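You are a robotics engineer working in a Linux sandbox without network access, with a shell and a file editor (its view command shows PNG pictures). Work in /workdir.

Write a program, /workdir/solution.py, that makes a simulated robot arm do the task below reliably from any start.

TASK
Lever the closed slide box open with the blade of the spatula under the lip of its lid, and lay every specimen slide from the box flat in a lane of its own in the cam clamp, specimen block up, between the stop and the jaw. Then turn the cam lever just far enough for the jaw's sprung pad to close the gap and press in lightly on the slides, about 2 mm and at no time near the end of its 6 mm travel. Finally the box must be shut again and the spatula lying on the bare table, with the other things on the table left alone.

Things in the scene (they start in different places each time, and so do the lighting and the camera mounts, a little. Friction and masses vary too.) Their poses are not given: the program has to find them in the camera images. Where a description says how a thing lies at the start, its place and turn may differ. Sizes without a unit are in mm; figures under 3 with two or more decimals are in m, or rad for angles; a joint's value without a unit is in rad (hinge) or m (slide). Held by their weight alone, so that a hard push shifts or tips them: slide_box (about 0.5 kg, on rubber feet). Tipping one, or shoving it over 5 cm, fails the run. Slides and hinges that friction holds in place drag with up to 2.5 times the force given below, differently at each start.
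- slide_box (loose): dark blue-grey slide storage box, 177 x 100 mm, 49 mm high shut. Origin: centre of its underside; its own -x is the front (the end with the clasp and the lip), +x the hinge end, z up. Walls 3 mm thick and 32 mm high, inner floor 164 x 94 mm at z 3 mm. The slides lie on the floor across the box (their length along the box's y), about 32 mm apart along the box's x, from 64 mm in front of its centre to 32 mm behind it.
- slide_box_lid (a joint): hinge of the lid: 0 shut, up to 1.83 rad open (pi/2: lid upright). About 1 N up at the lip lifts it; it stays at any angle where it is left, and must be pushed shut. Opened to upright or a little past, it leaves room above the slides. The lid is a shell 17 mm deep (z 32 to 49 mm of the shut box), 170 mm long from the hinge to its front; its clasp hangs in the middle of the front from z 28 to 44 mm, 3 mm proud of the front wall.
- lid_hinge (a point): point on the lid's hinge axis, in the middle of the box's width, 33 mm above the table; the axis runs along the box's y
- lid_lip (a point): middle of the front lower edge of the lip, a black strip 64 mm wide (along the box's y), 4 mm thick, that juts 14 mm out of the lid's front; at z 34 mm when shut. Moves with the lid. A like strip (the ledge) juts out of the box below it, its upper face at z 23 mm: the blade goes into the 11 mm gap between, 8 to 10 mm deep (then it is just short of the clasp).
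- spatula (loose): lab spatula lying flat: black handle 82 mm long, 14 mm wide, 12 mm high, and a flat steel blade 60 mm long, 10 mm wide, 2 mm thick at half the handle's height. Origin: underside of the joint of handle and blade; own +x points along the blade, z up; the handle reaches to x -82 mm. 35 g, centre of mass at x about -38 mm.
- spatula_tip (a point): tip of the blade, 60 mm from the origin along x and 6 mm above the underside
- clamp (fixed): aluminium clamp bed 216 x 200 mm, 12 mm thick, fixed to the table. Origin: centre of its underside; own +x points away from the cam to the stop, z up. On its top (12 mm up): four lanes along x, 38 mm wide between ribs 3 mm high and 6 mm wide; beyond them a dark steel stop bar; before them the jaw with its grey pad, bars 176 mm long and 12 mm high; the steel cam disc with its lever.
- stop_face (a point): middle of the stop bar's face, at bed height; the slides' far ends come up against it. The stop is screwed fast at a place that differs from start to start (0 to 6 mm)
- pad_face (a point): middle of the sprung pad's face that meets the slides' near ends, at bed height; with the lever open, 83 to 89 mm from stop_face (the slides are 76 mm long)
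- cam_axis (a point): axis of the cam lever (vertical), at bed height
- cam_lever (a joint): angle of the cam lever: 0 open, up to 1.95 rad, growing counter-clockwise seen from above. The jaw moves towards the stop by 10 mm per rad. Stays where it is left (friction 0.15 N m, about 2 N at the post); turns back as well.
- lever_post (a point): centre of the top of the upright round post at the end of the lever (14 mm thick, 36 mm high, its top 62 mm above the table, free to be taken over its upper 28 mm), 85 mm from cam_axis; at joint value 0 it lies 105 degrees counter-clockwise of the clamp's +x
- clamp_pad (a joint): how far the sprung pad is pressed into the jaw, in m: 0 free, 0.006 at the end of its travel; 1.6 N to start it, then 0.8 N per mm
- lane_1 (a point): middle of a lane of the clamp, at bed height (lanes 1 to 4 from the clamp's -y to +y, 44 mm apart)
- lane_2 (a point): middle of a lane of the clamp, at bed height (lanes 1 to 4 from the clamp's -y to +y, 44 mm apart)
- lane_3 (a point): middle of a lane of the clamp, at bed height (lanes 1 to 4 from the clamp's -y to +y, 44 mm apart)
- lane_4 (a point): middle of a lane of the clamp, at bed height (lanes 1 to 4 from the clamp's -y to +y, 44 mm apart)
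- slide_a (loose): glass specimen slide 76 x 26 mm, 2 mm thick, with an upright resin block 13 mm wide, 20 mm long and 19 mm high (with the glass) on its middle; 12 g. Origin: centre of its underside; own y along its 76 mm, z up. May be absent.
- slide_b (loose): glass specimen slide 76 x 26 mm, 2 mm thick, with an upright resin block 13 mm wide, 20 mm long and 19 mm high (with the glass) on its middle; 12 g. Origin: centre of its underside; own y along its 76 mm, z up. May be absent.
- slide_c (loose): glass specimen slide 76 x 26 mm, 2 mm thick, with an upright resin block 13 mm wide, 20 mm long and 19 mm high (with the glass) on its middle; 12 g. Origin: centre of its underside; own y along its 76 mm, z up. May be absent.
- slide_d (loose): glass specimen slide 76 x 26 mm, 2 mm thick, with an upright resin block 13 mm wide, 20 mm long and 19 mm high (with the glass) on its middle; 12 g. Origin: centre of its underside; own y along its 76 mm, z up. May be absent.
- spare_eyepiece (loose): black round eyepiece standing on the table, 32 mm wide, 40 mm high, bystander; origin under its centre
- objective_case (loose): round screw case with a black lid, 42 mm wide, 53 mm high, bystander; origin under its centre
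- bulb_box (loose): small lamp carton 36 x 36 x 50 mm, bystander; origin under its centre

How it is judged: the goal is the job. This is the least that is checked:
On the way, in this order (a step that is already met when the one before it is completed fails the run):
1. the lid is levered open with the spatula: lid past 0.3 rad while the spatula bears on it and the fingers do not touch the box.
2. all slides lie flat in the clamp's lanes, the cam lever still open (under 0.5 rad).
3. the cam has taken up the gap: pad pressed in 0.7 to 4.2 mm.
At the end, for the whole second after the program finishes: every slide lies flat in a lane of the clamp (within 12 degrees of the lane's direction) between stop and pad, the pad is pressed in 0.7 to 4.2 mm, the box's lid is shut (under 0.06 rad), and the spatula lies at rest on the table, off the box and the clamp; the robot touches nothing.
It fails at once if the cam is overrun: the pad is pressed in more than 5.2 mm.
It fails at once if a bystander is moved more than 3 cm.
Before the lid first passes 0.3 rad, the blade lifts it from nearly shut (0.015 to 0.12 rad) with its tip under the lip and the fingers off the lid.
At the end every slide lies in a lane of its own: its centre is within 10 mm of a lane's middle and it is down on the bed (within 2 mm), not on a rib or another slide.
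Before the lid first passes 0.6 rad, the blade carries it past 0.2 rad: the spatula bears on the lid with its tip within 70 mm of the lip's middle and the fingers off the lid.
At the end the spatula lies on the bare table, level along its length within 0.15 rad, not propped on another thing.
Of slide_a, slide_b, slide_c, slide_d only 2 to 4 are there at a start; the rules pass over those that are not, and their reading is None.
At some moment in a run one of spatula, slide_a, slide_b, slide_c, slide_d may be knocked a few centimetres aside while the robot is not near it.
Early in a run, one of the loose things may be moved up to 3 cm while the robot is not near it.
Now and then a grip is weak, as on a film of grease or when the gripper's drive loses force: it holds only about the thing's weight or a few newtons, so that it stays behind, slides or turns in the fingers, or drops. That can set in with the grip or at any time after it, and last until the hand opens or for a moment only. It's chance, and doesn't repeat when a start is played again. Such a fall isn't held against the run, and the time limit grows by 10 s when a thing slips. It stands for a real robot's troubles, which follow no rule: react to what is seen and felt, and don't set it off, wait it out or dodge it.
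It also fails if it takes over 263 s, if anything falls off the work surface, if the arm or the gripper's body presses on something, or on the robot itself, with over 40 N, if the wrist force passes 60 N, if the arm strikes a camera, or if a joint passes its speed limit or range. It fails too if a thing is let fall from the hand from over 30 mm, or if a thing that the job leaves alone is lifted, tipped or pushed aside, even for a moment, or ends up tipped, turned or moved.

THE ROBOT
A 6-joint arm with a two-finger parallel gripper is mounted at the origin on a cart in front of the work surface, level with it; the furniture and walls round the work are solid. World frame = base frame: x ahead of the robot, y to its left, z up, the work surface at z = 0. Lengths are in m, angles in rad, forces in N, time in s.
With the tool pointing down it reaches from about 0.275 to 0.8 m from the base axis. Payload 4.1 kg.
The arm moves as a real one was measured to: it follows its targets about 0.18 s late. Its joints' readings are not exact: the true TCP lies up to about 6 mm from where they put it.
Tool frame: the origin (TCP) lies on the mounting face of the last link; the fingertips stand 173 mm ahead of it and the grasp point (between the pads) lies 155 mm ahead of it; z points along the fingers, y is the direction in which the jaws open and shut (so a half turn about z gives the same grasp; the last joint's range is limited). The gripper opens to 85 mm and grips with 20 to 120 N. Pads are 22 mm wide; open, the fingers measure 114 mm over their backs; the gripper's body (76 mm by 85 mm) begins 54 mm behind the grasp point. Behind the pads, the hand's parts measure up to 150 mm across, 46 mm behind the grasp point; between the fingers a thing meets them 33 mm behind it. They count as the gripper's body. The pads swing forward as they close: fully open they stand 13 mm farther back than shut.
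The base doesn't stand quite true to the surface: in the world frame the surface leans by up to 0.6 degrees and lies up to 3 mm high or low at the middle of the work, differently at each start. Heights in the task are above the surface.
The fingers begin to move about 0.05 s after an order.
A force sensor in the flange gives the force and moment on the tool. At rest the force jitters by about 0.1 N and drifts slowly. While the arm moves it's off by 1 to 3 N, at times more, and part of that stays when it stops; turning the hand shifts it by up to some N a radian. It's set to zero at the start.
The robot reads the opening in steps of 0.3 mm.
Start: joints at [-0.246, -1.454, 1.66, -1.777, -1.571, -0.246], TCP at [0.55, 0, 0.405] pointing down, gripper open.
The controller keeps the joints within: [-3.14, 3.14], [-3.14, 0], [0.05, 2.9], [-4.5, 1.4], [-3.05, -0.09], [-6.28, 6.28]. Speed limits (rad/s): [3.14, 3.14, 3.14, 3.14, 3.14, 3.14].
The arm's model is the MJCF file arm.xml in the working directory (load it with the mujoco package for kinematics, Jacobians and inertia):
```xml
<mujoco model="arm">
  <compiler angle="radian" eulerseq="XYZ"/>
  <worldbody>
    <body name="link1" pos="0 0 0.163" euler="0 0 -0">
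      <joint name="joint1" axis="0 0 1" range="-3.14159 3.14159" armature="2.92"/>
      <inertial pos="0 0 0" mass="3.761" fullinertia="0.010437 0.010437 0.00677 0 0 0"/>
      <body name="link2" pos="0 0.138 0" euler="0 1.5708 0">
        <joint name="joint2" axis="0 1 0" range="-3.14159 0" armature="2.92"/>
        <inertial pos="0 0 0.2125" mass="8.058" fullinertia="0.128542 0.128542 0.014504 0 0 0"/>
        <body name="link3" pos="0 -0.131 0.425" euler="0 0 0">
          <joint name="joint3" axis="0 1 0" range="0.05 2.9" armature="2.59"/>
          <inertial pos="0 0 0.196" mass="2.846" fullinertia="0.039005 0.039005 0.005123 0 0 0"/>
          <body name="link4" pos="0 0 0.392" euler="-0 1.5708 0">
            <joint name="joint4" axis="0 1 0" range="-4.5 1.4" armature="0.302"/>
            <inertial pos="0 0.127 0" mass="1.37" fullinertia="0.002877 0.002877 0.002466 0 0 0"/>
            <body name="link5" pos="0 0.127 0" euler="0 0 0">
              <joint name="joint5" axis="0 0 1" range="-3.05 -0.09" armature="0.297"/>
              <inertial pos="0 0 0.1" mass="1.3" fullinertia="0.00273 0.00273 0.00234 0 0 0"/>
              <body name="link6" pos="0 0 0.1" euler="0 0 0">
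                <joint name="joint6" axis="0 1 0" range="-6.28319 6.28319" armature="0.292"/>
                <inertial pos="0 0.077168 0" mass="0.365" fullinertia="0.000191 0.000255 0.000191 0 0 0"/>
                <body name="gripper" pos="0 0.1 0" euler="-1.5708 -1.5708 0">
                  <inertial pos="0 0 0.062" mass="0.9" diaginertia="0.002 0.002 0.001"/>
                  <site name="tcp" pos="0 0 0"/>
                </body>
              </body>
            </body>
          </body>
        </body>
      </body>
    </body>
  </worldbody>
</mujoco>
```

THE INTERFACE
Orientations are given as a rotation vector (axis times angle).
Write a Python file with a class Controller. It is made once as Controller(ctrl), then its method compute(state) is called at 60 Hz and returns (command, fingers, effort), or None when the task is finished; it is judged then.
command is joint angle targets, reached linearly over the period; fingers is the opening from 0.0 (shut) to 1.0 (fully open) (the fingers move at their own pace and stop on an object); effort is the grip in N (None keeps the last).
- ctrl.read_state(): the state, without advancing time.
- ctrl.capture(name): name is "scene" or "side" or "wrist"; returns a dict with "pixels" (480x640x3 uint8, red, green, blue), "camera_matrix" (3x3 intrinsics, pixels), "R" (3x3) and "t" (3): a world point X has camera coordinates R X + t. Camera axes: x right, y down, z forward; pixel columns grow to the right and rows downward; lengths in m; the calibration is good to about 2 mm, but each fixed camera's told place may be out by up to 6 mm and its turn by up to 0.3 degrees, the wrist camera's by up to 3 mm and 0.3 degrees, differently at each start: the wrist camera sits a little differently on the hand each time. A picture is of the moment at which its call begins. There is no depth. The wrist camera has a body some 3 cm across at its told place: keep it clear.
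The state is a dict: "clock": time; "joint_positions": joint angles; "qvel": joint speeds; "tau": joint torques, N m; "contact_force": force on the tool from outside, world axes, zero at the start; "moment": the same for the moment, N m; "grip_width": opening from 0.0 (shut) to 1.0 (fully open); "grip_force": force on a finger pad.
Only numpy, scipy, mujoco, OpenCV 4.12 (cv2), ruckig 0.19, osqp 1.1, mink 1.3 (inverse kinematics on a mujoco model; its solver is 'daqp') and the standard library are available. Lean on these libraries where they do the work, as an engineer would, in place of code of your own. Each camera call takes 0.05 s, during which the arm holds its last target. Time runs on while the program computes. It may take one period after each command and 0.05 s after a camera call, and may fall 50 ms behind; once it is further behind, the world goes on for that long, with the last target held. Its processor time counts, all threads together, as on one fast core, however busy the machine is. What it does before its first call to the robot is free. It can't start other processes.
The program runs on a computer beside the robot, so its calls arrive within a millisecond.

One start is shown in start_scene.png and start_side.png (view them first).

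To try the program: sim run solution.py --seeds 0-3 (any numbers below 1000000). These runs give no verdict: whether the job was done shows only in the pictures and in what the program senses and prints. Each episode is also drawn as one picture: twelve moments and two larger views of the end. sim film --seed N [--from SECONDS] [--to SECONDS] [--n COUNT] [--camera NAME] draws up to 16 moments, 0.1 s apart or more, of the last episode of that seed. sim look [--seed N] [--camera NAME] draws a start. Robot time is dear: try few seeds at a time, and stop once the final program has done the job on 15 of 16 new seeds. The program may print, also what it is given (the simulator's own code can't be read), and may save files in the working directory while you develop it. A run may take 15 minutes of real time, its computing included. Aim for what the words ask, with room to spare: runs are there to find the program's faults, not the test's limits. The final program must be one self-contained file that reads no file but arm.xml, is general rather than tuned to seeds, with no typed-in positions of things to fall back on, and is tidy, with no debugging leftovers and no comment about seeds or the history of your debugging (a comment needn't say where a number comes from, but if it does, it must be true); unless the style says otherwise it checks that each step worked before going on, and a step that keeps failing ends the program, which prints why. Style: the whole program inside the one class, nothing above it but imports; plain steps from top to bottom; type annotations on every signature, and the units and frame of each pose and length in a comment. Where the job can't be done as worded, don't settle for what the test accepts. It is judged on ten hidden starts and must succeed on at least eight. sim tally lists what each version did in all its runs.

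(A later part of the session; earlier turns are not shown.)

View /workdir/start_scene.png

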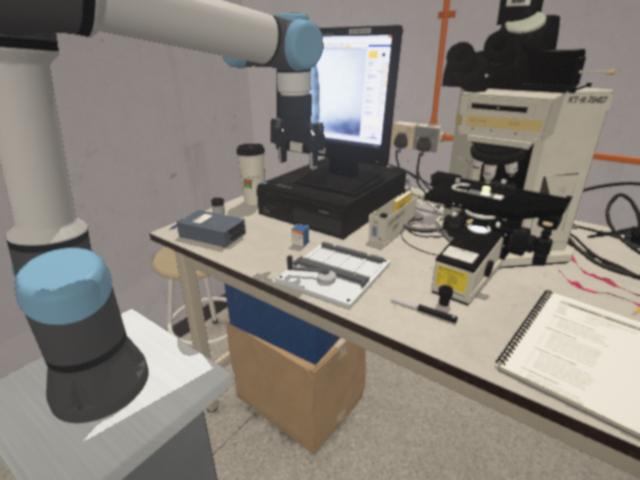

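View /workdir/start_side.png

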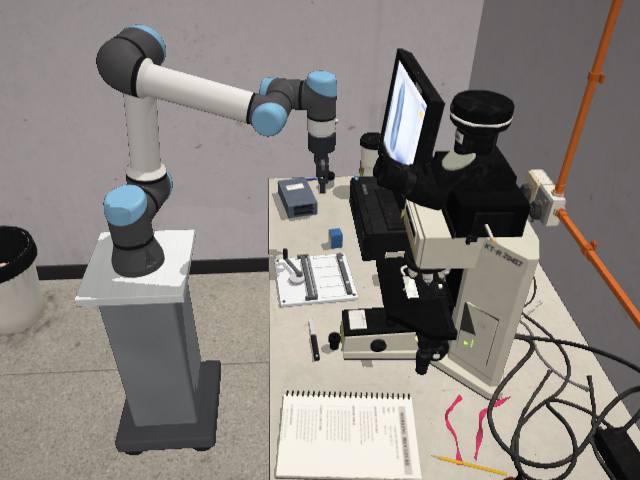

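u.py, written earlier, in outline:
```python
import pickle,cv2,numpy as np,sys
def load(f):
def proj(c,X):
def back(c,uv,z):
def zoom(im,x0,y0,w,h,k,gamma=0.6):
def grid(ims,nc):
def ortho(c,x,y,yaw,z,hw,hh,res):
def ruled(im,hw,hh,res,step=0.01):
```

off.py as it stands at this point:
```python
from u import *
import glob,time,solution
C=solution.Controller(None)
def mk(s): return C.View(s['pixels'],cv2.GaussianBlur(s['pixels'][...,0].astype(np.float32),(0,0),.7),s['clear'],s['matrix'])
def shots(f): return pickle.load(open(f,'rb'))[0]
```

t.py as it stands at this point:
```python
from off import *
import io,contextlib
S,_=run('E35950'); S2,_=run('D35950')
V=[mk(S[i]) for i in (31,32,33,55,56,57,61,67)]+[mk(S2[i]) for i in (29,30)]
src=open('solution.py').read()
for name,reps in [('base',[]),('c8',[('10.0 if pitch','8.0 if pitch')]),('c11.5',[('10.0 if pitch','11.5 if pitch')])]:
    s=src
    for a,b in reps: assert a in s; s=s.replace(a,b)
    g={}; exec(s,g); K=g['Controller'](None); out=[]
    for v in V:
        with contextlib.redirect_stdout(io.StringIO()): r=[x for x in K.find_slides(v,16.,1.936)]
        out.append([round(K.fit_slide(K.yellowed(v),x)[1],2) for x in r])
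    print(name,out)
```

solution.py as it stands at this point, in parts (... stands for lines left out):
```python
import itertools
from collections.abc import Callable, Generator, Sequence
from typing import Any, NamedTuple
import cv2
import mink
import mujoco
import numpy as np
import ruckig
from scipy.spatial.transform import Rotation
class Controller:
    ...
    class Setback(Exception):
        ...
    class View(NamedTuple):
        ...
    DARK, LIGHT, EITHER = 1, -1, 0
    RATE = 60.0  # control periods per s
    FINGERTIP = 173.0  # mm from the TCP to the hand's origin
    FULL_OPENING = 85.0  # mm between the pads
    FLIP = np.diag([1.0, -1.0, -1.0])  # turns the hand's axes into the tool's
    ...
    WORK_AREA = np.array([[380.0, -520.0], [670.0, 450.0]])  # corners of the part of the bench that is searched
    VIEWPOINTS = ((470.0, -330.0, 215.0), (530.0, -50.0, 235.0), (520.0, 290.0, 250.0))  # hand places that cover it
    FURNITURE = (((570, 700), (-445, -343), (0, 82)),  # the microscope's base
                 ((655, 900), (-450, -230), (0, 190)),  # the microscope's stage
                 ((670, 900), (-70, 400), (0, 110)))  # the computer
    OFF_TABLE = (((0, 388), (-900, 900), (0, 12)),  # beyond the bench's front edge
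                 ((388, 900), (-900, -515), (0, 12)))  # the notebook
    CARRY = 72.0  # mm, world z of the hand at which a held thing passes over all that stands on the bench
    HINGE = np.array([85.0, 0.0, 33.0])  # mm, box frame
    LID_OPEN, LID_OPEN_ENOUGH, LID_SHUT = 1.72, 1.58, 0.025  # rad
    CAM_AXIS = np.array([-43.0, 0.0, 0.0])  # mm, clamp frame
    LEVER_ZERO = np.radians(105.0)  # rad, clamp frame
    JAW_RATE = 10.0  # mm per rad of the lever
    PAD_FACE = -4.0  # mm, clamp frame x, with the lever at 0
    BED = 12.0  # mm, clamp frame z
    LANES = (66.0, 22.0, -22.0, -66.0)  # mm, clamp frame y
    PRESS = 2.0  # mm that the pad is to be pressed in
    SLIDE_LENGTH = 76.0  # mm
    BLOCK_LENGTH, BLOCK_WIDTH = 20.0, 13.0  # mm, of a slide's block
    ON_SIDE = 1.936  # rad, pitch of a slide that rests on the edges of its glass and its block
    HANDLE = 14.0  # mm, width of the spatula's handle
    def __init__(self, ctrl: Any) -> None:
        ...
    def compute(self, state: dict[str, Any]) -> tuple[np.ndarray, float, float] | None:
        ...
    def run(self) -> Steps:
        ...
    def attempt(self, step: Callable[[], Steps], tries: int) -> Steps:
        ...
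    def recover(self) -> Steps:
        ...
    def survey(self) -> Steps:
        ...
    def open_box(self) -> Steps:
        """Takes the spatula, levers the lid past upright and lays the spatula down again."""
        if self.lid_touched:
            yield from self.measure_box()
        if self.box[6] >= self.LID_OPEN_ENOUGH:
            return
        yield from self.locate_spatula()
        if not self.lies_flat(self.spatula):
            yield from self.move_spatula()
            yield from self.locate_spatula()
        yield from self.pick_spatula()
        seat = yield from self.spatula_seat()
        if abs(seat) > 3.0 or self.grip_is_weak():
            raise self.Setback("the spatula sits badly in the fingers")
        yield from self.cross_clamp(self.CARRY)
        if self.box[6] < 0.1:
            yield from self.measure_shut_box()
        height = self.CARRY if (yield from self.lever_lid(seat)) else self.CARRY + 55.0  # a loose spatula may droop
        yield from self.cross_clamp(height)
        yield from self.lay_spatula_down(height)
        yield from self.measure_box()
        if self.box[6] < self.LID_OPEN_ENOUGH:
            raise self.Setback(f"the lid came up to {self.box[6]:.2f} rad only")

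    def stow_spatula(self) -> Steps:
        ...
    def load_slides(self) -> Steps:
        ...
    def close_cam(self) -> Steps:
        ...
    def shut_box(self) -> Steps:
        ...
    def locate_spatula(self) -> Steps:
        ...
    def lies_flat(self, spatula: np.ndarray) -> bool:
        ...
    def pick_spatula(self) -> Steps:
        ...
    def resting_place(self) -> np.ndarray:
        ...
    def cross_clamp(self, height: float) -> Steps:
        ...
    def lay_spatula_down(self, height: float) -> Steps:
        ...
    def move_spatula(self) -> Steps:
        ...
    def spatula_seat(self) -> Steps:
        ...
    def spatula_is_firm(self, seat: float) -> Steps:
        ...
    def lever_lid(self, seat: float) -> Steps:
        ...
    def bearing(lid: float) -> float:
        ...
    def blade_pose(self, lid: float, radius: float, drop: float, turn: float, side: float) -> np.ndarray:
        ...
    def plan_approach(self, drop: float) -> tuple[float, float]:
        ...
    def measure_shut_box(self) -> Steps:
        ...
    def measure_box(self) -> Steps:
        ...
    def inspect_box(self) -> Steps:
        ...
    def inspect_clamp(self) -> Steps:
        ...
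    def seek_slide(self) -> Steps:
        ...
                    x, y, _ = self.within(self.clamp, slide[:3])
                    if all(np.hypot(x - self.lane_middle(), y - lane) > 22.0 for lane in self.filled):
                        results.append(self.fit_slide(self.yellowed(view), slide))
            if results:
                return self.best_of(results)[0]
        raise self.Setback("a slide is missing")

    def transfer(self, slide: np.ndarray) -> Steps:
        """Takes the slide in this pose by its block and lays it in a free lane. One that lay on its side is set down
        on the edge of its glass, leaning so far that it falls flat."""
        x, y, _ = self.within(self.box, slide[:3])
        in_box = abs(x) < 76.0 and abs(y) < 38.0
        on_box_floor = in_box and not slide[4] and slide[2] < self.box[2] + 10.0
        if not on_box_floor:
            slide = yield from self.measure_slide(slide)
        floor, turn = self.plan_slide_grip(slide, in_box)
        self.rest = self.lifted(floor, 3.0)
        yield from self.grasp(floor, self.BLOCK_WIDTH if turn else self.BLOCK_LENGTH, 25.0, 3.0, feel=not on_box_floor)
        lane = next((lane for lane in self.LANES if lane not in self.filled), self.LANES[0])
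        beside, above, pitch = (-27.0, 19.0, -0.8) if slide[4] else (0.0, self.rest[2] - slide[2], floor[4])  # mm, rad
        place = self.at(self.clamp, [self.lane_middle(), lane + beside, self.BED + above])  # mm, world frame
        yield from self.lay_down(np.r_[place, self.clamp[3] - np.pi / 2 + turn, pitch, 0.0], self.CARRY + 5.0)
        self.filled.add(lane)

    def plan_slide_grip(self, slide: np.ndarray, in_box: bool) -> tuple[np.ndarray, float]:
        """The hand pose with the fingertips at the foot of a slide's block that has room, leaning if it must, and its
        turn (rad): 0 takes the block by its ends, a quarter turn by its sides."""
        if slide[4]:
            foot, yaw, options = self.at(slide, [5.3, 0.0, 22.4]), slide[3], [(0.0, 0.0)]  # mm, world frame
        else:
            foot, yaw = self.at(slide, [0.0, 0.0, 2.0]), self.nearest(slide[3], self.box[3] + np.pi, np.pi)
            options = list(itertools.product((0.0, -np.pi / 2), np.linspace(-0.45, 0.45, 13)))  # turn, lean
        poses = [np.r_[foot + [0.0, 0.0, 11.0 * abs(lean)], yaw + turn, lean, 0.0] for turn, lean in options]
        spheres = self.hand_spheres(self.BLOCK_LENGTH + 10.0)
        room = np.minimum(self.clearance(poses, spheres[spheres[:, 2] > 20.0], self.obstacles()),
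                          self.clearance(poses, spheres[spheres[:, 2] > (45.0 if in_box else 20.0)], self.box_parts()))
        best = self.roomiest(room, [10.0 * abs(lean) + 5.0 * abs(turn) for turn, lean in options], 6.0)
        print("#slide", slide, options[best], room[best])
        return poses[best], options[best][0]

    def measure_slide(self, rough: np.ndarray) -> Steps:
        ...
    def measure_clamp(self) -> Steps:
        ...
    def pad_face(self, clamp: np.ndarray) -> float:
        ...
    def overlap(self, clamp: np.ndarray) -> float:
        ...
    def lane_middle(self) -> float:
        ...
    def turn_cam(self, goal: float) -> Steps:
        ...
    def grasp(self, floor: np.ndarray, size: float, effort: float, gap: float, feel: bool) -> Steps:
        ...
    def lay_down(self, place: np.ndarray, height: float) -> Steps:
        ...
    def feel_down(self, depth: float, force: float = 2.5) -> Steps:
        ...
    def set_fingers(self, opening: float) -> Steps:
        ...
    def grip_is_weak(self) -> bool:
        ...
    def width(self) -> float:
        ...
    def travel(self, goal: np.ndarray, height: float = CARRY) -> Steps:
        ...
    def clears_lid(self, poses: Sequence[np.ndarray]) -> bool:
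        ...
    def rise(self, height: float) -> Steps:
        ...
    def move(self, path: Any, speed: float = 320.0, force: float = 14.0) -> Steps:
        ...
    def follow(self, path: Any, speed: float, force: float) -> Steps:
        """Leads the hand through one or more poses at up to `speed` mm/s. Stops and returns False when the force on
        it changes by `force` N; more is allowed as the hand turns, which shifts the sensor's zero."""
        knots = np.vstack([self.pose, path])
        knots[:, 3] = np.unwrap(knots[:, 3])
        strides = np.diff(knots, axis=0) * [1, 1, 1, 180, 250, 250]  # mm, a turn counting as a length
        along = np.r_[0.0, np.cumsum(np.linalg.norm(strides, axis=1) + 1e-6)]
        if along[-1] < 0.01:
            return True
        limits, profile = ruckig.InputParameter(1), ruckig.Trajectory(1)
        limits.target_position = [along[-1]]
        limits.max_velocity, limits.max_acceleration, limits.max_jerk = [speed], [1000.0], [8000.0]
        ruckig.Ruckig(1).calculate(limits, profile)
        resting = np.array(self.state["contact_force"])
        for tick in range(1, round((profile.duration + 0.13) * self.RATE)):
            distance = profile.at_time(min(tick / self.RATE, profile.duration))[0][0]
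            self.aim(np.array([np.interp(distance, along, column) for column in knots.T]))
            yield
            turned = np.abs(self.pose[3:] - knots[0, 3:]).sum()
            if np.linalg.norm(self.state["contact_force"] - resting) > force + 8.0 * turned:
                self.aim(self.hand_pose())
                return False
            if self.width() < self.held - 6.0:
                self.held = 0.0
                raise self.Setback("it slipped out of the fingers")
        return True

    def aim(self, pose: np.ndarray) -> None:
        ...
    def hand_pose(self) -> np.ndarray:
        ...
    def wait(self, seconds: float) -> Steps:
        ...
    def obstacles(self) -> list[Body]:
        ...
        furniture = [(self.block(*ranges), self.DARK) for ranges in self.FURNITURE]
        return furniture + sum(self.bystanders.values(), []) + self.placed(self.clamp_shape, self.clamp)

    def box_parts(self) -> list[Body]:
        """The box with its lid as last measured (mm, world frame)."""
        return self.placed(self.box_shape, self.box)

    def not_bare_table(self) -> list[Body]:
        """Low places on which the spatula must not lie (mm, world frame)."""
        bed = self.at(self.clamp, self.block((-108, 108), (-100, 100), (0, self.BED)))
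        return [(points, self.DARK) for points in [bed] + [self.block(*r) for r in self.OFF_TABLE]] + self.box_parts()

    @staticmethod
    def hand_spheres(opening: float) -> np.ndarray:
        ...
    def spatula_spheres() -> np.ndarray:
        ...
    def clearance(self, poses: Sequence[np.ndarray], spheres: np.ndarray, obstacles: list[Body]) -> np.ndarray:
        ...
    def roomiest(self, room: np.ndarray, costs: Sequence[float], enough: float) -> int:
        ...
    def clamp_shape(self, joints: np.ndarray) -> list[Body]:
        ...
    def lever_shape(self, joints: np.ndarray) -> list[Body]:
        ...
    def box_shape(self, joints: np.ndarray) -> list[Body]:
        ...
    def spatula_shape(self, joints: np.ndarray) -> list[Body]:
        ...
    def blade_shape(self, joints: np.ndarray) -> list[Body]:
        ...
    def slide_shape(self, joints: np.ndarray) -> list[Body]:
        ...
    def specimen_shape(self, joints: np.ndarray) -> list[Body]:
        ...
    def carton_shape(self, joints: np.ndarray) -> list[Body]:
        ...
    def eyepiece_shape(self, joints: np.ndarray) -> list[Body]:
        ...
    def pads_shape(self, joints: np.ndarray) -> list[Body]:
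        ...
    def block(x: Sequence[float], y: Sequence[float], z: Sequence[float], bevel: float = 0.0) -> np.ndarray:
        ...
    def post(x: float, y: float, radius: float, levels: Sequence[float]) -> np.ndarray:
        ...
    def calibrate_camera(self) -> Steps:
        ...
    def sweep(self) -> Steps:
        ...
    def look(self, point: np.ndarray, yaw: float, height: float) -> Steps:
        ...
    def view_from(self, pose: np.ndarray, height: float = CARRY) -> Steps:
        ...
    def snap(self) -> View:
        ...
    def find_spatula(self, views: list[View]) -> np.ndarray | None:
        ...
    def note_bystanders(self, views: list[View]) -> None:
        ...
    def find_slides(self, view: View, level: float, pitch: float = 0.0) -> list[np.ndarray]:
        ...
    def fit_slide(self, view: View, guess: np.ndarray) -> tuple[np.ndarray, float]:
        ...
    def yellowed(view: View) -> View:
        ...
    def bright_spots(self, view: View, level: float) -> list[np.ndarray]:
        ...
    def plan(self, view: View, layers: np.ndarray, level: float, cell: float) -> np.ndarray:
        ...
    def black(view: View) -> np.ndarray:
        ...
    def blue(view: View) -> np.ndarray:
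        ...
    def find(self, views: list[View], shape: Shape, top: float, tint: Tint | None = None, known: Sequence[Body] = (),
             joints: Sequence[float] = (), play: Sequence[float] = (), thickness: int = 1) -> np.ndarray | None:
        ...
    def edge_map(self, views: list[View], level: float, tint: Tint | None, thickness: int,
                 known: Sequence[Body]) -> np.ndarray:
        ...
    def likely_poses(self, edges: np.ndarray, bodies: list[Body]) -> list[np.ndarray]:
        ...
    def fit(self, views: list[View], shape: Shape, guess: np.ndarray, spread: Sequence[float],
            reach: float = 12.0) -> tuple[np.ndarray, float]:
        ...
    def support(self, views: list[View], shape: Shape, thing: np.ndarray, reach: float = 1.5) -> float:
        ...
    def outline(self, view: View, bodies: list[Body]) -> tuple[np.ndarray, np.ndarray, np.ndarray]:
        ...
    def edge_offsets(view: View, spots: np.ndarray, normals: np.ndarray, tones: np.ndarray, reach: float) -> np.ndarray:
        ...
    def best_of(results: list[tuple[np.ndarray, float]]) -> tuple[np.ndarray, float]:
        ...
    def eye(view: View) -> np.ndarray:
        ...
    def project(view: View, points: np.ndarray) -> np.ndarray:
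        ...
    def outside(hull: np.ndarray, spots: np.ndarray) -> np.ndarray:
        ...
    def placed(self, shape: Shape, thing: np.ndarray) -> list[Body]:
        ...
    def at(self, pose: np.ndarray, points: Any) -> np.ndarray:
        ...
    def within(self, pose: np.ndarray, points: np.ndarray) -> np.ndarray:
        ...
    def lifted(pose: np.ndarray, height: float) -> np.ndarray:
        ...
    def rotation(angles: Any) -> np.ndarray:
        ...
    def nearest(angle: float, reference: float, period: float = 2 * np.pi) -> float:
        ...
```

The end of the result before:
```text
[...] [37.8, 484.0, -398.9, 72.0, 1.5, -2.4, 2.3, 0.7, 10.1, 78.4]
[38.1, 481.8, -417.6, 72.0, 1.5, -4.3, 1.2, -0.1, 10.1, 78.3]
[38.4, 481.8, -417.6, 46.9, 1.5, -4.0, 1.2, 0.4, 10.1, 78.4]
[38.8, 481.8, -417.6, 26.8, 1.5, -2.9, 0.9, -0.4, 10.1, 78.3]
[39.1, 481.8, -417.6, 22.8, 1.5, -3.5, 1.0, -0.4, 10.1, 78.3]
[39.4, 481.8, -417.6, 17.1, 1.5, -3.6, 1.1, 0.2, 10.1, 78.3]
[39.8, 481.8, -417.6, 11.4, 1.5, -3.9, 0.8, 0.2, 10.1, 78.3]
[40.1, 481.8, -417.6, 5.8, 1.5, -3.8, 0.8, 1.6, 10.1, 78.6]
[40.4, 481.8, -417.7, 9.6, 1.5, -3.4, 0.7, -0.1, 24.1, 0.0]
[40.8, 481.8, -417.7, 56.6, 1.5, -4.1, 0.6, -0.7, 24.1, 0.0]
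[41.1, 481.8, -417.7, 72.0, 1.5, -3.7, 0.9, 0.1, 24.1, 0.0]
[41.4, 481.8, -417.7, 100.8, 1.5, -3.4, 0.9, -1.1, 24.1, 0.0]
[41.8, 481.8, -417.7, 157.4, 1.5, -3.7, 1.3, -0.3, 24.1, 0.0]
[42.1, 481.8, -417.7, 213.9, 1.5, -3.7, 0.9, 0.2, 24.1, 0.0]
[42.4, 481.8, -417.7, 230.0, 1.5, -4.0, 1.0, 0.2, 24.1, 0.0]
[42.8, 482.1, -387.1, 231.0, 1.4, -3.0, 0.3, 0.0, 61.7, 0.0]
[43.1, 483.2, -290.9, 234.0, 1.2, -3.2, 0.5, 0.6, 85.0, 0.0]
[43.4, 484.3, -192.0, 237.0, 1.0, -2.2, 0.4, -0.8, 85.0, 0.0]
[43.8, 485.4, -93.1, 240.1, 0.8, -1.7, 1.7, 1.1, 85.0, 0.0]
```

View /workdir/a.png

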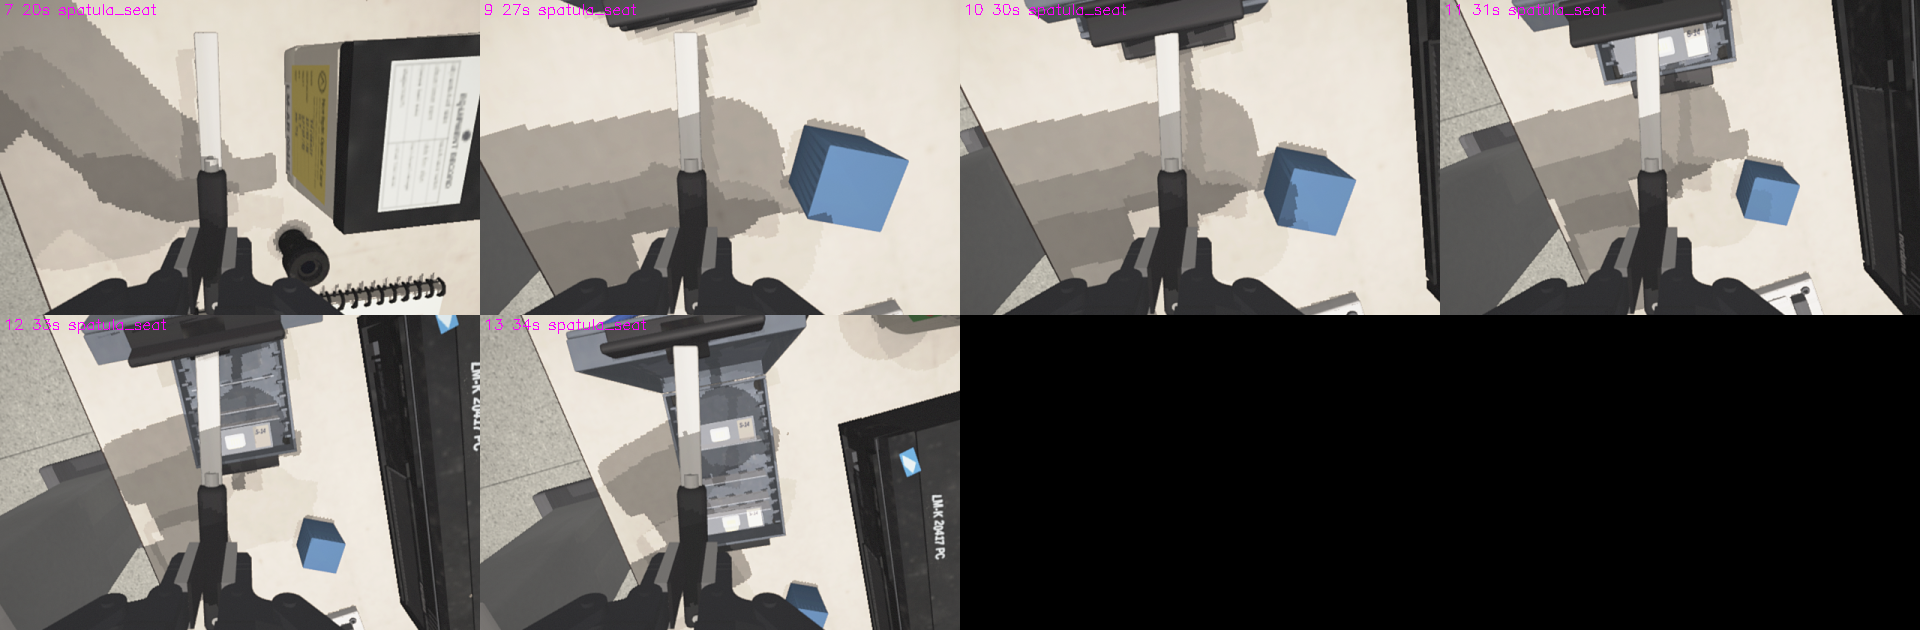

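```bash
cd /workdir && python - <<'E'
from u import *
for k in ('C36256','B36328','E35950','35950','C36082','C36904','36186'):
    S,L=run(k); g=L[:,11]; starts=[i for i in range(1,len(L)) if g[i]>8 and g[i-1]<=8 and L[i,0]<45 and 8<L[i,10]<17]
    for i in starts[:3]:
        print(k,round(L[i,0],1),'roll',L[i,6].round(2),' '.join(f"{r[3]-L[i,3]:.0f}/{r[10]:.1f}/{r[11]:.0f}" for r in L[i+6:i+78:5]))
E
```

```text
C36256 18.7 roll -0.25 0/13.8/20 0/13.8/20 0/13.8/8 0/13.8/3 0/13.8/2 1/13.8/2 8/13.8/2 20/13.8/2 34/10.1/0 37/0.3/0 37/0.0/0 37/0.0/0 37/0.0/0 39/0.0/0 45/0.0/0
C36256 27.6 roll -0.3 0/13.8/20 0/13.8/20 0/13.8/20 0/10.7/76 0/10.7/76 1/10.7/76 8/10.7/76 20/10.7/76 34/10.7/76 48/10.7/76 59/10.7/76 64/10.7/76 64/10.7/76 64/10.7/76 64/10.7/76
B36328 18.5 roll -0.25 0/13.8/20 0/13.8/20 0/13.8/8 0/13.8/2 0/13.8/2 1/13.8/2 8/13.8/2 20/13.8/1 34/10.7/0 40/0.3/0 40/0.0/0 40/0.0/0 40/0.0/0 41/0.0/0 46/0.0/0
B36328 27.6 roll -0.25 0/13.8/20 0/13.8/20 0/13.8/20 0/10.9/76 0/10.9/76 1/10.9/76 8/10.9/76 20/10.9/76 34/10.9/76 49/10.9/76 60/10.9/76 67/10.9/76 68/10.9/76 68/10.9/76 68/10.9/76
E35950 18.1 roll -0.2 0/13.8/20 0/12.9/22 0/13.8/8 0/13.8/1 0/13.8/1 1/14.0/1 8/14.0/1 20/14.0/1 34/12.6/0 40/0.8/0 40/0.0/0 40/0.0/0 40/0.0/0 41/0.0/0 46/0.0/0
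E35950 27.2 roll -0.25 0/13.8/20 0/13.2/18 0/13.8/8 0/13.8/3 0/13.8/3 1/13.8/3 8/13.8/2 20/13.8/2 34/10.1/0 37/0.3/0 37/0.0/0 37/0.0/0 37/0.0/0 39/0.0/0 45/0.0/0
E35950 36.2 roll -0.25 0/13.8/19 0/13.8/19 0/13.8/19 0/10.9/76 0/10.9/76 1/10.9/76 8/10.9/76 20/10.9/76 34/10.9/76 48/10.9/76 60/10.9/76 66/10.9/76 67/10.9/76 67/10.9/76 67/10.9/76
35950 18.6 roll -0.2 0/13.8/20 0/13.8/20 0/13.8/20 0/10.9/77 0/10.9/77 1/10.9/77 8/10.9/77 20/10.1/83 34/10.1/78 49/10.1/78 61/10.1/78 67/10.1/78 68/10.1/78 68/10.1/78 68/10.1/78
C36082 18.7 roll -0.1 0/13.5/20 0/13.5/20 0/13.5/20 0/11.2/80 0/11.2/80 1/11.2/80 8/11.2/80 20/11.2/80 34/11.2/80 49/11.2/80 62/11.2/80 70/11.2/80 73/11.2/80 73/11.2/80 73/11.2/80
C36082 21.2 roll -0.06 3/10.4/79 6/10.4/79 9/10.4/79 12/10.4/79 15/10.4/79 18/10.4/79 21/10.4/79 23/10.4/79 26/10.4/79 29/10.4/79 32/10.4/79 35/10.4/79 38/10.4/79 41/10.4/79 43/10.4/79
C36904 19.0 roll -0.35 0/13.8/19 0/13.8/19 0/13.8/19 0/10.4/76 0/10.4/76 1/10.4/76 8/10.4/76 20/10.4/76 34/10.4/76 48/10.4/76 58/10.4/76 62/10.4/76 62/10.4/76 62/10.4/76 62/10.4/76
36186 18.2 roll -0.0 0/13.2/22 0/13.2/22 0/13.2/22 0/11.2/82 0/11.2/82 1/11.2/82 8/11.2/82 20/11.2/82 34/11.2/82 49/11.2/82 61/11.2/82 67/11.2/82 69/11.2/82 69/11.2/82 69/11.2/82
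36186 39.0 roll -0.1 0/13.5/21 0/13.5/21 0/13.5/21 0/11.2/80 0/11.2/80 1/11.2/80 8/11.2/80 20/11.2/80 34/11.2/80 46/11.2/80 53/11.2/80 54/11.2/80 54/11.2/80 54/11.2/80 57/11.2/80
```

```bash
cd /workdir && sed -i 's/if abs(seat) > 3.0 or/if abs(seat) > 2.0 or/' solution.py && cat > sidetail.py <<'E'

Dev = Controller
class Controller(Dev):
    did = set()
    def open_box(self):
        if 'sp' not in self.did:
            yield from self.locate_spatula(); yield from self.pick_spatula(); self.did.add('sp')
            p = self.rest.copy(); p[5] = -1.25; p[2] += 36
            yield from self.travel(p); self.held = 0
            self.opening = 50; yield from self.wait(.6); yield from self.rise(100); print('SIDE spatula')
        yield from super().open_box()
    def transfer(self, slide):
        if 'sl' not in self.did:
            yaw = self.nearest(slide[3], self.box[3] + np.pi, np.pi)
            yield from self.grasp(np.r_[slide[:2], slide[2] + 7, yaw, 0.45, 0], 20., 25., 3., False); self.did.add('sl')
            q = self.at(self.box, [-160, 20, 0])
            yield from self.travel(np.r_[q[:2], q[2] + 24, 0, -1.15, 0], 100); self.held = 0
            yield from self.set_fingers(34); yield from self.rise(100); print('SIDE slide')
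            return
        yield from super().transfer(slide)
E
cat solution.py devtail.py sidetail.py > dev.py; time sim run dev.py --seeds 3,5 > o.txt 2>&1; grep -v -E "#find|# (carton|eye)|#cand|#spots|#camera|#clamp" o.txt | cut -c1-150
```

```text
seed 3: ran (163.02 s, 9.44 s of it while the program computed)
  peaks (forces smoothed over 0.04 s; joint_speed as a share of its limit): {'wrist_N': 16.46, 'joint_speed': 0.89}
  printed:
    key 35532
    #ways [0.22, 0.13, 0.72, 0.33]
    #ways [0.15, 0.07, 0.78, 0.04]
    #spatula [ 456.022 -392.861   -5.124    1.624    0.008    0.       0.   ] 0.9438727082718029
    #pick -38.0 0.0 20.12432439224063
    #touch 1.7640841466782335
    SIDE spatula
    #ways [0.01, 0.0, 0.06, 0.73]
    #spatula [ 450.828 -368.887   -4.59     1.699   -0.001    0.       1.   ] 0.9343080249695727
    #pick -38.0 0.0 20.70828804236018
    #touch 1.663819749477235
    #seat -0.1 3
    33 s, open_box: the spatula sits badly in the fingers
    #laid 6.04764255018604
    #ways [0.09, 0.0, 0.07, 0.78]
    #spatula [ 456.104 -373.224   -5.524    1.623    0.008    0.       1.   ] 0.9378296446351829
    #pick -38.0 0.0 19.819329416781407
    #touch 2.2702918482463295
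    #seat -0.2 81
    #shut box [513.705 225.255  -1.066   1.624  -0.009  -0.007   0.   ] 0.9540611763747617
    #approach (np.float64(-0.6108652381980153), 0.0) 22.099490437703707
    #seat -0.5 81
    #seat -0.3 81
    #seat -0.4 81
    #seat -0.6 81
    #seat -0.7 81
    #laid 2.5287153846148973
    #box [513.38  225.965  -1.262   1.625  -0.008  -0.009   1.704] 0.9582282599682611
    #in box [[-1.1, 0.5, 3.0], [59.8, 6.6, 2.5]]
    SIDE slide
    #in box [[59.8, 6.7, 2.5]]
    #slide [503.41  285.323   1.738   1.692   0.      0.   ] (0.0, np.float64(0.3)) 11.11221436654856
    #laid -0.8883811417703207
    #on clamp 0.8 0.0 0.002
    #in box []
    #in box []
    #stray [497.297  69.43   10.466   0.13    1.936   0.   ] 0.5439555787391088
    #slide [497.297  69.43   10.466   0.13    1.936   0.   ] (0.0, 0.0) 15.41758106483283
    #touch 0.7734462317506505
    #laid -1.8466976895652571
    #on clamp 0.7 0.0 0.004
    #on clamp 0.6 1.1 0.006
    #in box []
    #in box []
    #on clamp 0.8 0.0 0.0
    #on clamp 0.6 1.1 0.004
    #on clamp 0.2 0.1 0.002
    #on clamp 0.1 1.1 0.015
    #box [513.38  225.96   -1.165   1.624  -0.009  -0.008  -0.002] 0.9651584706349464
    #ways [0.02, 0.0, 0.04, 0.76]
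    #spatula [ 455.695 -372.989   -5.391    1.623    0.009    0.       1.   ] 0.9352167763979722
    #on clamp 0.2 0.1 0.001
    #on clamp 0.1 1.0 0.001
    Done: 2 slides clamped, pad pressed in 1.9 mm, lid at 0.000 rad, spatula on the table
seed 5: ran (118.27 s, 5.57 s of it while the program computed)
  peaks (forces smoothed over 0.04 s; joint_speed as a share of its limit): {'wrist_N': 14.01, 'joint_speed': 0.8}
  printed:
    key 34942
    #ways [0.08, 0.0, 0.55, 0.15]
    #ways [0.0, 0.0, 0.84, 0.04]
    #spatula [ 463.836 -341.113   -4.715    1.545    0.004    0.       0.   ] 0.9530452637809333
    #pick -38.0 0.0 20.63622706885775
    #touch 1.8477320772920764
    SIDE spatula
    #ways [0.05, 0.0, 0.11, 0.63]
    #spatula [ 416.438 -365.511   -4.814    1.718   -0.005    0.       1.   ] 0.94501380517626
    #pick -38.0 0.0 24.193149307096405
    #touch 2.1708938782547547
    #seat -0.2 82
    #shut box [493.152 301.843   2.869   1.574  -0.014  -0.      0.   ] 0.9664968191065982
    #approach (np.float64(0.0), 0.0) 89.24219769011239
    #seat -0.5 82
    #seat -0.4 82
    #seat -0.6 82
    #seat -0.8 82
    #seat -1.0 82
    #laid 2.4788231536025442
    #box [492.772 302.436   2.819   1.574  -0.013  -0.001   1.714] 0.9072535093926575
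    #in box [[-69.2, -1.8, 3.9], [31.2, -0.4, 2.6]]
    64 s, load_slides: the hand met something
    #in box [[-69.3, -1.7, 3.9], [31.1, -0.3, 2.6]]
    72 s, load_slides: the hand met something
    #in box [[-69.4, -1.6, 3.9], [31.0, -0.3, 2.6]]
    81 s, load_slides: the hand met something
    #in box [[-69.5, -1.5, 3.9], [30.9, -0.3, 2.6]]
    90 s, load_slides: the hand met something
    #in box [[-69.6, -1.5, 3.9], [30.8, -0.3, 2.6]]
    99 s, load_slides: the hand met something
    #in box [[-69.7, -1.3, 3.9], [30.7, -0.3, 2.6]]
    108 s, load_slides: the hand met something
    #in box [[-69.8, -1.4, 3.9], [30.6, -0.3, 2.6]]
    117 s, load_slides: the hand met something
    Gave up: load_slides: the hand met something (7 tries)
seed 3 drawn, picture: /workdir/pics/film_51_3.png
seed 5 drawn, picture: /workdir/pics/film_51_5.png
2 run

real	3m22.515s
user	0m0.030s
sys	0m0.013s
```

```bash
cd /workdir && python - <<'E'
from u import *
for k in ('35532','34942','34803'):
    S,L=run(k); dt=np.diff(L[:,0]); v=np.abs(np.diff(L[:,12:18],axis=0))/dt[:,None]/3.14; m=v.max(1); last=-9
    for i in np.nonzero(m>.62)[0]:
        if L[i,0]-last>2: j=i+np.argmax(m[i:i+100]); print(k,L[j,0].round(1),m[j].round(2),v[j].argmax(),L[j,1:7].round(1),L[j,12:18].round(2))
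        last=L[i,0]
    print(L[:,12:18].min(0).round(2),L[:,12:18].max(0).round(2))
E
python - <<'E'
s=open('/workdir/solution.py').read()
def rep(a,b,n=1):
    global s
    assert s.count(a)==n,(s.count(a),a)
    s=s.replace(a,b)
rep('''        in_box = abs(x) < 76.0 and abs(y) < 38.0
        on_box_floor = in_box and not slide[4] and slide[2] < self.box[2] + 10.0
''','''        on_box_floor = abs(x) < 76.0 and abs(y) < 38.0 and slide[2] < self.box[2] + 10.0
''')
rep("self.plan_slide_grip(slide, in_box)","self.plan_slide_grip(slide)")
rep("slide: np.ndarray, in_box: bool)","slide: np.ndarray)")
rep('''        room = np.minimum(self.clearance(poses, spheres[spheres[:, 2] > 20.0], self.obstacles()),
                          self.clearance(poses, spheres[spheres[:, 2] > (45.0 if in_box else 20.0)], self.box_parts()))
''','''        spheres = spheres[spheres[:, 2] > 20.0]
        room = np.minimum(self.clearance(poses, spheres, self.obstacles() + self.box_parts()[1:]),
                          self.clearance(poses, spheres, self.box_walls()) + 9.0)  # the pads may pass close to a wall
''')
rep('''    def not_bare_table(''','''    def box_walls(self) -> list[Body]:
        """The four walls of the box's base (mm, world frame)."""
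        walls = [self.block(x, y, (0, 32)) for side in (-1, 1)
                 for x, y in (((82 * side, 85 * side), (-50, 50)), ((-85, 85), (47 * side, 50 * side)))]
        return [(self.at(self.box, wall), self.DARK) for wall in walls]

    def not_bare_table(''')
open('/workdir/solution.py','w').write(s)
E
cat > t.py <<'E'
from off import *
C.box=np.array([500,250,0,1.57,0,0,1.71]); C.clamp=np.array([530,-100,0,0,0,0,84,0,0.])
for x,y,a in [(-69,8,0),(-30,-8,0),(33,8,0),(45,0,0),(68,0,0),(40,0,1.57),(40,30,1.57),(45,5,.7),(-40,-33,1.57),(-45,10,.8),(0,15,.8)]:
    try: print(x,y,a,end=' '); C.plan_slide_grip(np.r_[C.at(C.box,[x,y,3]),1.57+a,0,0])
    except C.Setback as e: print(e)
E
python t.py | sed 's/#slide \[.*\] //'
```

```text
35532 52.0 0.88 3 [470.5  39.7  81.3   1.   -0.   -0.9] [ 0.16 -1.34  2.46 -3.28 -2.15 -0.82]
35532 81.6 0.89 3 [503.   78.1 100.   -0.1  -1.    0. ] [ 0.05 -1.3   2.51 -3.61 -1.81  0.24]
35532 84.7 0.8 3 [517.9  19.  126.6  -0.6  -0.7   0. ] [-0.06 -1.34  2.51 -3.57 -1.83  0.25]
[-1.42 -1.77  1.39 -4.5  -2.48 -2.87] [ 0.65 -0.75  2.69 -1.71 -0.33  2.96]
34942 37.9 0.8 3 [493.1 111.6  83.1   1.4  -0.   -0.9] [ 0.17 -1.33  2.5  -3.46 -1.88 -1.18]
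[-1.45 -1.78  1.49 -4.38 -2.01 -2.84] [ 0.53 -0.8   2.66 -1.71 -0.35  1.53]
34803 35.6 0.65 5 [492.7   9.5 118.2   0.3  -0.2   0. ] [-0.25 -1.56  2.12 -2.28 -1.54 -0.23]
[-1.08 -1.82  1.22 -2.4  -1.72 -2.64] [ 0.45 -1.01  2.37 -1.56 -1.42  1.86]
-69 8 0 (0.0, np.float64(-0.22500000000000003)) 5.728890719298505
-30 -8 0 (0.0, np.float64(-5.551115123125783e-17)) 9.000014807109551
33 8 0 (0.0, np.float64(-5.551115123125783e-17)) 7.092921961996467
45 0 0 (0.0, np.float64(0.14999999999999997)) 11.53111675897361
68 0 0 (0.0, np.float64(0.37499999999999994)) 9.666689064371042
40 0 1.57 (-1.5707963267948966, np.float64(0.07500000000000001)) 8.33518737336641
40 30 1.57 (-1.5707963267948966, np.float64(0.07500000000000001)) 0.9967349835400228
45 5 0.7 (0.0, np.float64(0.3)) 5.975012156359583
-40 -33 1.57 (0.0, np.float64(-5.551115123125783e-17)) 6.982497567339919
-45 10 0.8 (0.0, np.float64(-5.551115123125783e-17)) 9.0
0 15 0.8 (0.0, np.float64(-5.551115123125783e-17)) 9.0
```

```bash
cd /workdir && python - <<'E'
s=open('/workdir/solution.py').read()
def rep(a,b,n=1):
    global s
    assert s.count(a)==n,(s.count(a),a)
    s=s.replace(a,b)
rep("self.obstacles() + self.box_parts()[1:]),","self.obstacles() + lid),")
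rep("self.clearance(poses, spheres, self.box_walls()) + 9.0)  # the pads may pass close to a wall","self.clearance(poses, spheres, self.box_walls() + [ledge]) + 9.0)  # these may come closer")
rep("        spheres = spheres[spheres[:, 2] > 20.0]\n","        spheres = spheres[spheres[:, 2] > 20.0]\n        _, ledge, *lid = self.box_parts()\n")
rep("[1, 1, 1, 180, 250, 250]","[1, 1, 1, 180, 400, 400]")
open('/workdir/solution.py','w').write(s)
E
python t.py | sed 's/#slide \[.*\] //'; cp solution.py dbg.py; sed -n 60,330p solution.py
```

```text
-69 8 0 (0.0, np.float64(-5.551115123125783e-17)) 6.000002221784143
-30 -8 0 (0.0, np.float64(-5.551115123125783e-17)) 9.000014807109551
33 8 0 (0.0, np.float64(-5.551115123125783e-17)) 7.092921961996467
45 0 0 (0.0, np.float64(0.14999999999999997)) 11.53111675897361
68 0 0 (0.0, np.float64(0.37499999999999994)) 9.666689064371042
40 0 1.57 (-1.5707963267948966, np.float64(0.07500000000000001)) 8.33518737336641
40 30 1.57 (-1.5707963267948966, np.float64(0.07500000000000001)) 0.9967349835400228
45 5 0.7 (0.0, np.float64(0.3)) 5.975012156359583
-40 -33 1.57 (0.0, np.float64(-5.551115123125783e-17)) 6.982497567339919
-45 10 0.8 (0.0, np.float64(-5.551115123125783e-17)) 10.733791561858112
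0 15 0.8 (0.0, np.float64(-5.551115123125783e-17)) 9.0
    JAW_RATE = 10.0  # mm per rad of the lever
    PAD_FACE = -4.0  # mm, clamp frame x, with the lever at 0
    BED = 12.0  # mm, clamp frame z
    LANES = (66.0, 22.0, -22.0, -66.0)  # mm, clamp frame y
    PRESS = 2.0  # mm that the pad is to be pressed in
    SLIDE_LENGTH = 76.0  # mm
    BLOCK_LENGTH, BLOCK_WIDTH = 20.0, 13.0  # mm, of a slide's block
    ON_SIDE = 1.936  # rad, pitch of a slide that rests on the edges of its glass and its block
    HANDLE = 14.0  # mm, width of the spatula's handle

    def __init__(self, ctrl: Any) -> None:
        cv2.setNumThreads(1)
        self.ctrl = ctrl
        model = mujoco.MjModel.from_xml_path("arm.xml")
        self.target, self.actual = mink.Configuration(model), mink.Configuration(model)
        self.task = mink.FrameTask("tcp", "site", position_cost=1.0, orientation_cost=1.0)
        self.state: dict[str, Any] = {}
        self.pose = np.zeros(6)  # commanded pose of the hand
        self.opening = self.FULL_OPENING  # mm, commanded
        self.effort = 20.0  # N
        self.held = 0.0  # mm, width of the thing in the fingers; 0 for none
        self.rest = np.zeros(6)  # hand pose at which the held thing can be laid down
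        self.camera_shift = np.zeros(3)  # mm, hand frame: true less told place of the camera
        self.camera_place = np.zeros(3)  # mm, hand frame
        self.clamp = np.zeros(9)  # pose, stop face (mm, clamp frame x), lever (rad), pad (mm pressed in)
        self.box = np.zeros(7)  # pose, lid (rad)
        self.spatula = np.zeros(7)  # pose in which it was last seen or laid down, 1 if on its narrow side
        self.home = np.zeros(6)  # pose in which the spatula first lay
        self.in_hand = np.zeros(3)  # mm, hand frame: origin of the held spatula
        self.bystanders: dict[str, list[Controller.Body]] = {}  # mm, world frame
        self.lid_touched = False  # whether the lid may have moved since it was measured
        self.spatula_stowed = True
        self.slide_count = 0
        self.filled: set[float] = set()  # lanes (mm, clamp frame y) in which a slide lies well
        self.steps = self.run()

    def compute(self, state: dict[str, Any]) -> tuple[np.ndarray, float, float] | None:
        """Advances the job by one control period."""
        self.state = state
        try:
            next(self.steps)
        except StopIteration:
            return None
        except RuntimeError as reason:
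            print(f"Gave up: {reason}")
            return None
        return self.target.q, self.opening / self.FULL_OPENING, self.effort

    # ---------------------------------------------------------------- the job

    def run(self) -> Steps:
        """The job from top to bottom."""
        self.target.update(np.array(self.state["joint_positions"]))
        self.pose = self.hand_pose()
        yield from self.attempt(self.survey, 3)
        yield from self.attempt(self.open_box, 6)
        if not self.spatula_stowed:
            yield from self.attempt(self.stow_spatula, 4)
        yield from self.attempt(self.load_slides, 7)
        yield from self.attempt(self.close_cam, 4)
        yield from self.attempt(self.shut_box, 3)
        yield from self.attempt(self.stow_spatula, 4)
        yield from self.attempt(self.close_cam, 4)  # only looks, unless something was disturbed meanwhile
        print(f"Done: {self.slide_count} slides clamped, pad pressed in {self.clamp[8]:.1f} mm, "
              f"lid at {self.box[6]:.3f} rad, spatula on the table")

    def attempt(self, step: Callable[[], Steps], tries: int) -> Steps:
        """Runs a step until it works, clearing the hand after each setback."""
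        for count in range(tries):
            try:
                if count:
                    yield from self.recover()
                return (yield from step())
            except self.Setback as reason:
                failure = f"{step.__name__}: {reason}"
                print(f"{self.state['clock']:.0f} s, {failure}")
        raise RuntimeError(f"{failure} ({tries} tries)")

    def recover(self) -> Steps:
        """Lifts the hand clear and lays down whatever it still holds."""
        yield from self.wait(0.3)
        if self.held:
            yield from self.lay_down(self.rest, self.CARRY + 40.0)
        yield from self.rise(self.CARRY)

    def survey(self) -> Steps:
        """Calibrates the camera and finds everything on the bench."""
        yield from self.calibrate_camera()
        views = yield from self.sweep()
        clamp = self.find(views, self.clamp_shape, 24.0, joints=(82.0, 0.1, 0.0), play=(3.0, 0.0, 0.0))
        box = self.find(views, self.box_shape, 49.0, joints=(0.0,), play=(0.0,))
        if clamp is None or box is None:
            raise self.Setback("the clamp or the box is not in sight")
        self.clamp, self.box = clamp, box
        spatula = self.find_spatula(views)
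        if spatula is None:
            raise self.Setback("the spatula is not in sight")
        self.spatula = spatula
        self.note_bystanders(views)
        yield from self.measure_clamp()

    def open_box(self) -> Steps:
        """Takes the spatula, levers the lid past upright and lays the spatula down again."""
        if self.lid_touched:
            yield from self.measure_box()
        if self.box[6] >= self.LID_OPEN_ENOUGH:
            return
        yield from self.locate_spatula()
        if not self.lies_flat(self.spatula):
            yield from self.move_spatula()
            yield from self.locate_spatula()
        yield from self.pick_spatula()
        seat = yield from self.spatula_seat()
        if abs(seat) > 2.0 or self.grip_is_weak():
            raise self.Setback("the spatula sits badly in the fingers")
        yield from self.cross_clamp(self.CARRY)
        if self.box[6] < 0.1:
            yield from self.measure_shut_box()
        height = self.CARRY if (yield from self.lever_lid(seat)) else self.CARRY + 55.0  # a loose spatula may droop
        yield from self.cross_clamp(height)
        yield from self.lay_spatula_down(height)
        yield from self.measure_box()
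        if self.box[6] < self.LID_OPEN_ENOUGH:
            raise self.Setback(f"the lid came up to {self.box[6]:.2f} rad only")

    def stow_spatula(self) -> Steps:
        """Makes sure that the spatula lies on the bare table."""
        for _ in range(2):
            yield from self.locate_spatula()
            room = self.clearance([self.spatula], self.spatula_spheres(), self.obstacles() + self.not_bare_table())
            if self.lies_flat(self.spatula) and room[0] > 0.0:
                return
            yield from self.move_spatula()
        raise self.Setback("the spatula does not come to lie on the bare table")

    def load_slides(self) -> Steps:
        """Moves slides into free lanes until the box is empty and every slide seen so far lies in a lane."""
        loose = (yield from self.inspect_clamp()) if self.slide_count else []
        for _ in range(10):
            if not loose and self.box[6] >= self.LID_OPEN_ENOUGH:
                loose = yield from self.inspect_box()
                self.slide_count = max(self.slide_count, len(loose) + len(self.filled))
            if not self.slide_count:
                raise self.Setback("no slide is to be seen in the box")
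            if not loose and len(self.filled) >= self.slide_count:
                return
            yield from self.transfer(loose[0] if loose else (yield from self.seek_slide()))
            loose = yield from self.inspect_clamp()
        raise self.Setback("the slides do not stay in their lanes")

    def close_cam(self) -> Steps:
        """Turns the cam until the pad is seen to be pressed in as wanted on all the slides."""
        for _ in range(5):
            yield from self.inspect_clamp()
            lever, pad = self.clamp[7:]
            if len(self.filled) < self.slide_count:
                if lever > 0.4:
                    yield from self.turn_cam(0.1)
                yield from self.load_slides()
            elif abs(pad - self.PRESS) > 0.6:
                pressed = pad if pad > 0.5 else self.overlap(self.clamp)
                yield from self.turn_cam(lever + (self.PRESS - pressed) / self.JAW_RATE)
            else:
                return
        raise self.Setback(f"the pad is pressed in {self.clamp[8]:.1f} mm")

    def shut_box(self) -> Steps:
        """Pushes the lid over from behind with the shut fingertips and presses it home."""
        if self.lid_touched:
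            yield from self.measure_box()
        arc = []
        for lid in np.linspace(self.box[6] + 0.15, 0.0, 60):
            touch = self.HINGE + self.rotation([0, lid, 0]) @ [-150.0, 0.0, 16.0]  # mm, box frame: on the lid's top
            arc.append(np.r_[self.at(self.box, touch + [11.0, 0.0, 0.0]), self.box[3] + np.pi, 0.0, 0.0])
        self.opening, self.effort = 0.0, 20.0
        yield from self.travel(arc[0], 235.0)
        self.lid_touched = True
        yield from self.move(arc[:-2], 130.0, 12.0)
        yield from self.move(self.lifted(arc[-1], 3.0), 30.0, 12.0)
        yield from self.feel_down(6.0, 7.0)
        yield from self.rise(self.CARRY)
        self.box[6], self.lid_touched = 0.0, False
        yield from self.measure_box()
        if self.box[6] > self.LID_SHUT:
            raise self.Setback(f"the lid still stands at {self.box[6]:.2f} rad")

    # ---------------------------------------------------------------- the spatula and the lid

    def locate_spatula(self) -> Steps:
        """Measures the spatula's pose from close by, searching the bench if it has gone from its place."""
        for _ in range(2):
            first = yield from self.look(self.at(self.spatula, [-20, 0, 6]), self.spatula[3], 290.0)
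            spatula = self.find_spatula([first])
            if spatula is not None:
                break
            spatula = self.find_spatula((yield from self.sweep()))
            if spatula is None:
                raise self.Setback("the spatula is not in sight")
            self.spatula = spatula
        second = yield from self.look(self.at(spatula, [-45, 25, 6]), spatula[3], 240.0)
        self.spatula, match = self.fit([first, second], self.spatula_shape, spatula, [10, 10, 10, 0.1, 0.05, 0, 0])
        print("#spatula", self.spatula, match)
        if match < 0.5:
            raise self.Setback("the spatula does not look as expected")
        self.note_bystanders([first, second])
        if not self.home.any():
            self.home = self.spatula[:6].copy()

    def lies_flat(self, spatula: np.ndarray) -> bool:
        """Whether a spatula in this pose lies level at the height of the table."""
        return abs(spatula[2] - self.home[2]) < 6.0 and abs(spatula[4]) < 0.06

    def pick_spatula(self) -> Steps:
        """Grips the handle near the centre of mass, leaning the hand if something stands close beside it."""
        options = list(itertools.product(np.arange(-54.0, -27.0, 4.0), np.linspace(-0.35, 0.35, 15)))  # mm along, lean
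        poses = [np.r_[self.at(self.spatula, [along, 0, 19.0 * abs(lean)]), self.spatula[3:5], lean]
                 for along, lean in options]
        spheres = self.hand_spheres(self.HANDLE + 10.0)
        room = self.clearance(poses, spheres[spheres[:, 2] > 20.0], self.obstacles() + self.box_parts())
        best = self.roomiest(room, [12.0 * abs(lean) + 0.1 * abs(along + 38.0) for along, lean in options], 8.0)
        along, lean = options[best]
        print("#pick", along, lean, room[best])
        self.in_hand = np.array([-along, 0.0, -1.2 - 14.0 * abs(lean)])
        self.rest = self.resting_place()
        self.spatula_stowed = False
        yield from self.grasp(poses[best], self.HANDLE - 2.0 * self.spatula[6], 80.0, 1.7, feel=True)

    def resting_place(self) -> np.ndarray:
        """Hand pose that lays the held spatula on a free patch of table near its first place."""
        shifts = np.array(list(itertools.product(range(-60, 61, 10), range(-60, 61, 10), (0,))), float)  # mm
        poses = [np.r_[self.at(self.home, -self.in_hand) + shift, self.home[3], 0.0, 0.0] for shift in shifts]
        spatula = self.spatula_spheres() + np.r_[self.in_hand, 0.0]
        room = np.minimum(self.clearance(poses, spatula, self.obstacles() + self.not_bare_table()),
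                          3.0 * self.clearance(poses, self.hand_spheres(self.HANDLE + 10.0), self.obstacles()))
        return poses[self.roomiest(room, 0.2 * np.linalg.norm(shifts, axis=1), 75.0)]

    def cross_clamp(self, height: float) -> Steps:
        """Goes to the clamp's box side at `height` (mm, world z), which keeps the spatula's way off the bench's edge."""
        yield from self.travel(np.r_[self.at(self.clamp, [10, 90, 0])[:2], height, self.box[3], 0.0, 0.0], height)

    def lay_spatula_down(self, height: float) -> Steps:
        """Carries the spatula at this height (mm, world z) to its resting place."""
        yield from self.lay_down(self.rest, height)
        self.spatula[:6] = np.r_[self.at(self.rest, self.in_hand), self.rest[3:]]
        self.spatula_stowed = True

    def move_spatula(self) -> Steps:
        """Takes the spatula from where it was last seen to its resting place."""
        yield from self.pick_spatula()
        yield from self.lay_spatula_down(self.CARRY + 30.0)

    def spatula_seat(self) -> Steps:
        """Returns how far (mm, hand frame x) the front end of the held handle appears to be off its place; sliding
        and turning in the fingers both shift it."""
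        yield from self.wait(0.15)
        view = self.snap()
        shifts = np.arange(-14.0, 14.0, 0.1)
        u, v = np.float32(self.project(view, self.at(self.pose, [self.in_hand + [x, 0, 10] for x in shifts]))).T
        level = np.log(cv2.remap(view.shade, u[None], v[None], cv2.INTER_CUBIC, borderMode=cv2.BORDER_REPLICATE)[0] + 30.0)
        print("#seat", shifts[3 + np.argmax(level[6:] - level[:-6])].round(1), round(self.state["grip_force"]))
        return shifts[3 + np.argmax(level[6:] - level[:-6])]

    def spatula_is_firm(self, seat: float) -> Steps:
        """Whether the grip is strong and the handle still has this seat (mm, hand frame x)."""
        firm = -2.0 < (yield from self.spatula_seat()) - seat < 1.0 and not self.grip_is_weak()
        if not firm:
            print(f"{self.state['clock']:.0f} s, the grip on the spatula has given way")
        return firm

    def lever_lid(self, seat: float) -> Steps:
        """Slips the blade under the lip and carries the lip round the hinge; returns whether the grip held."""
```

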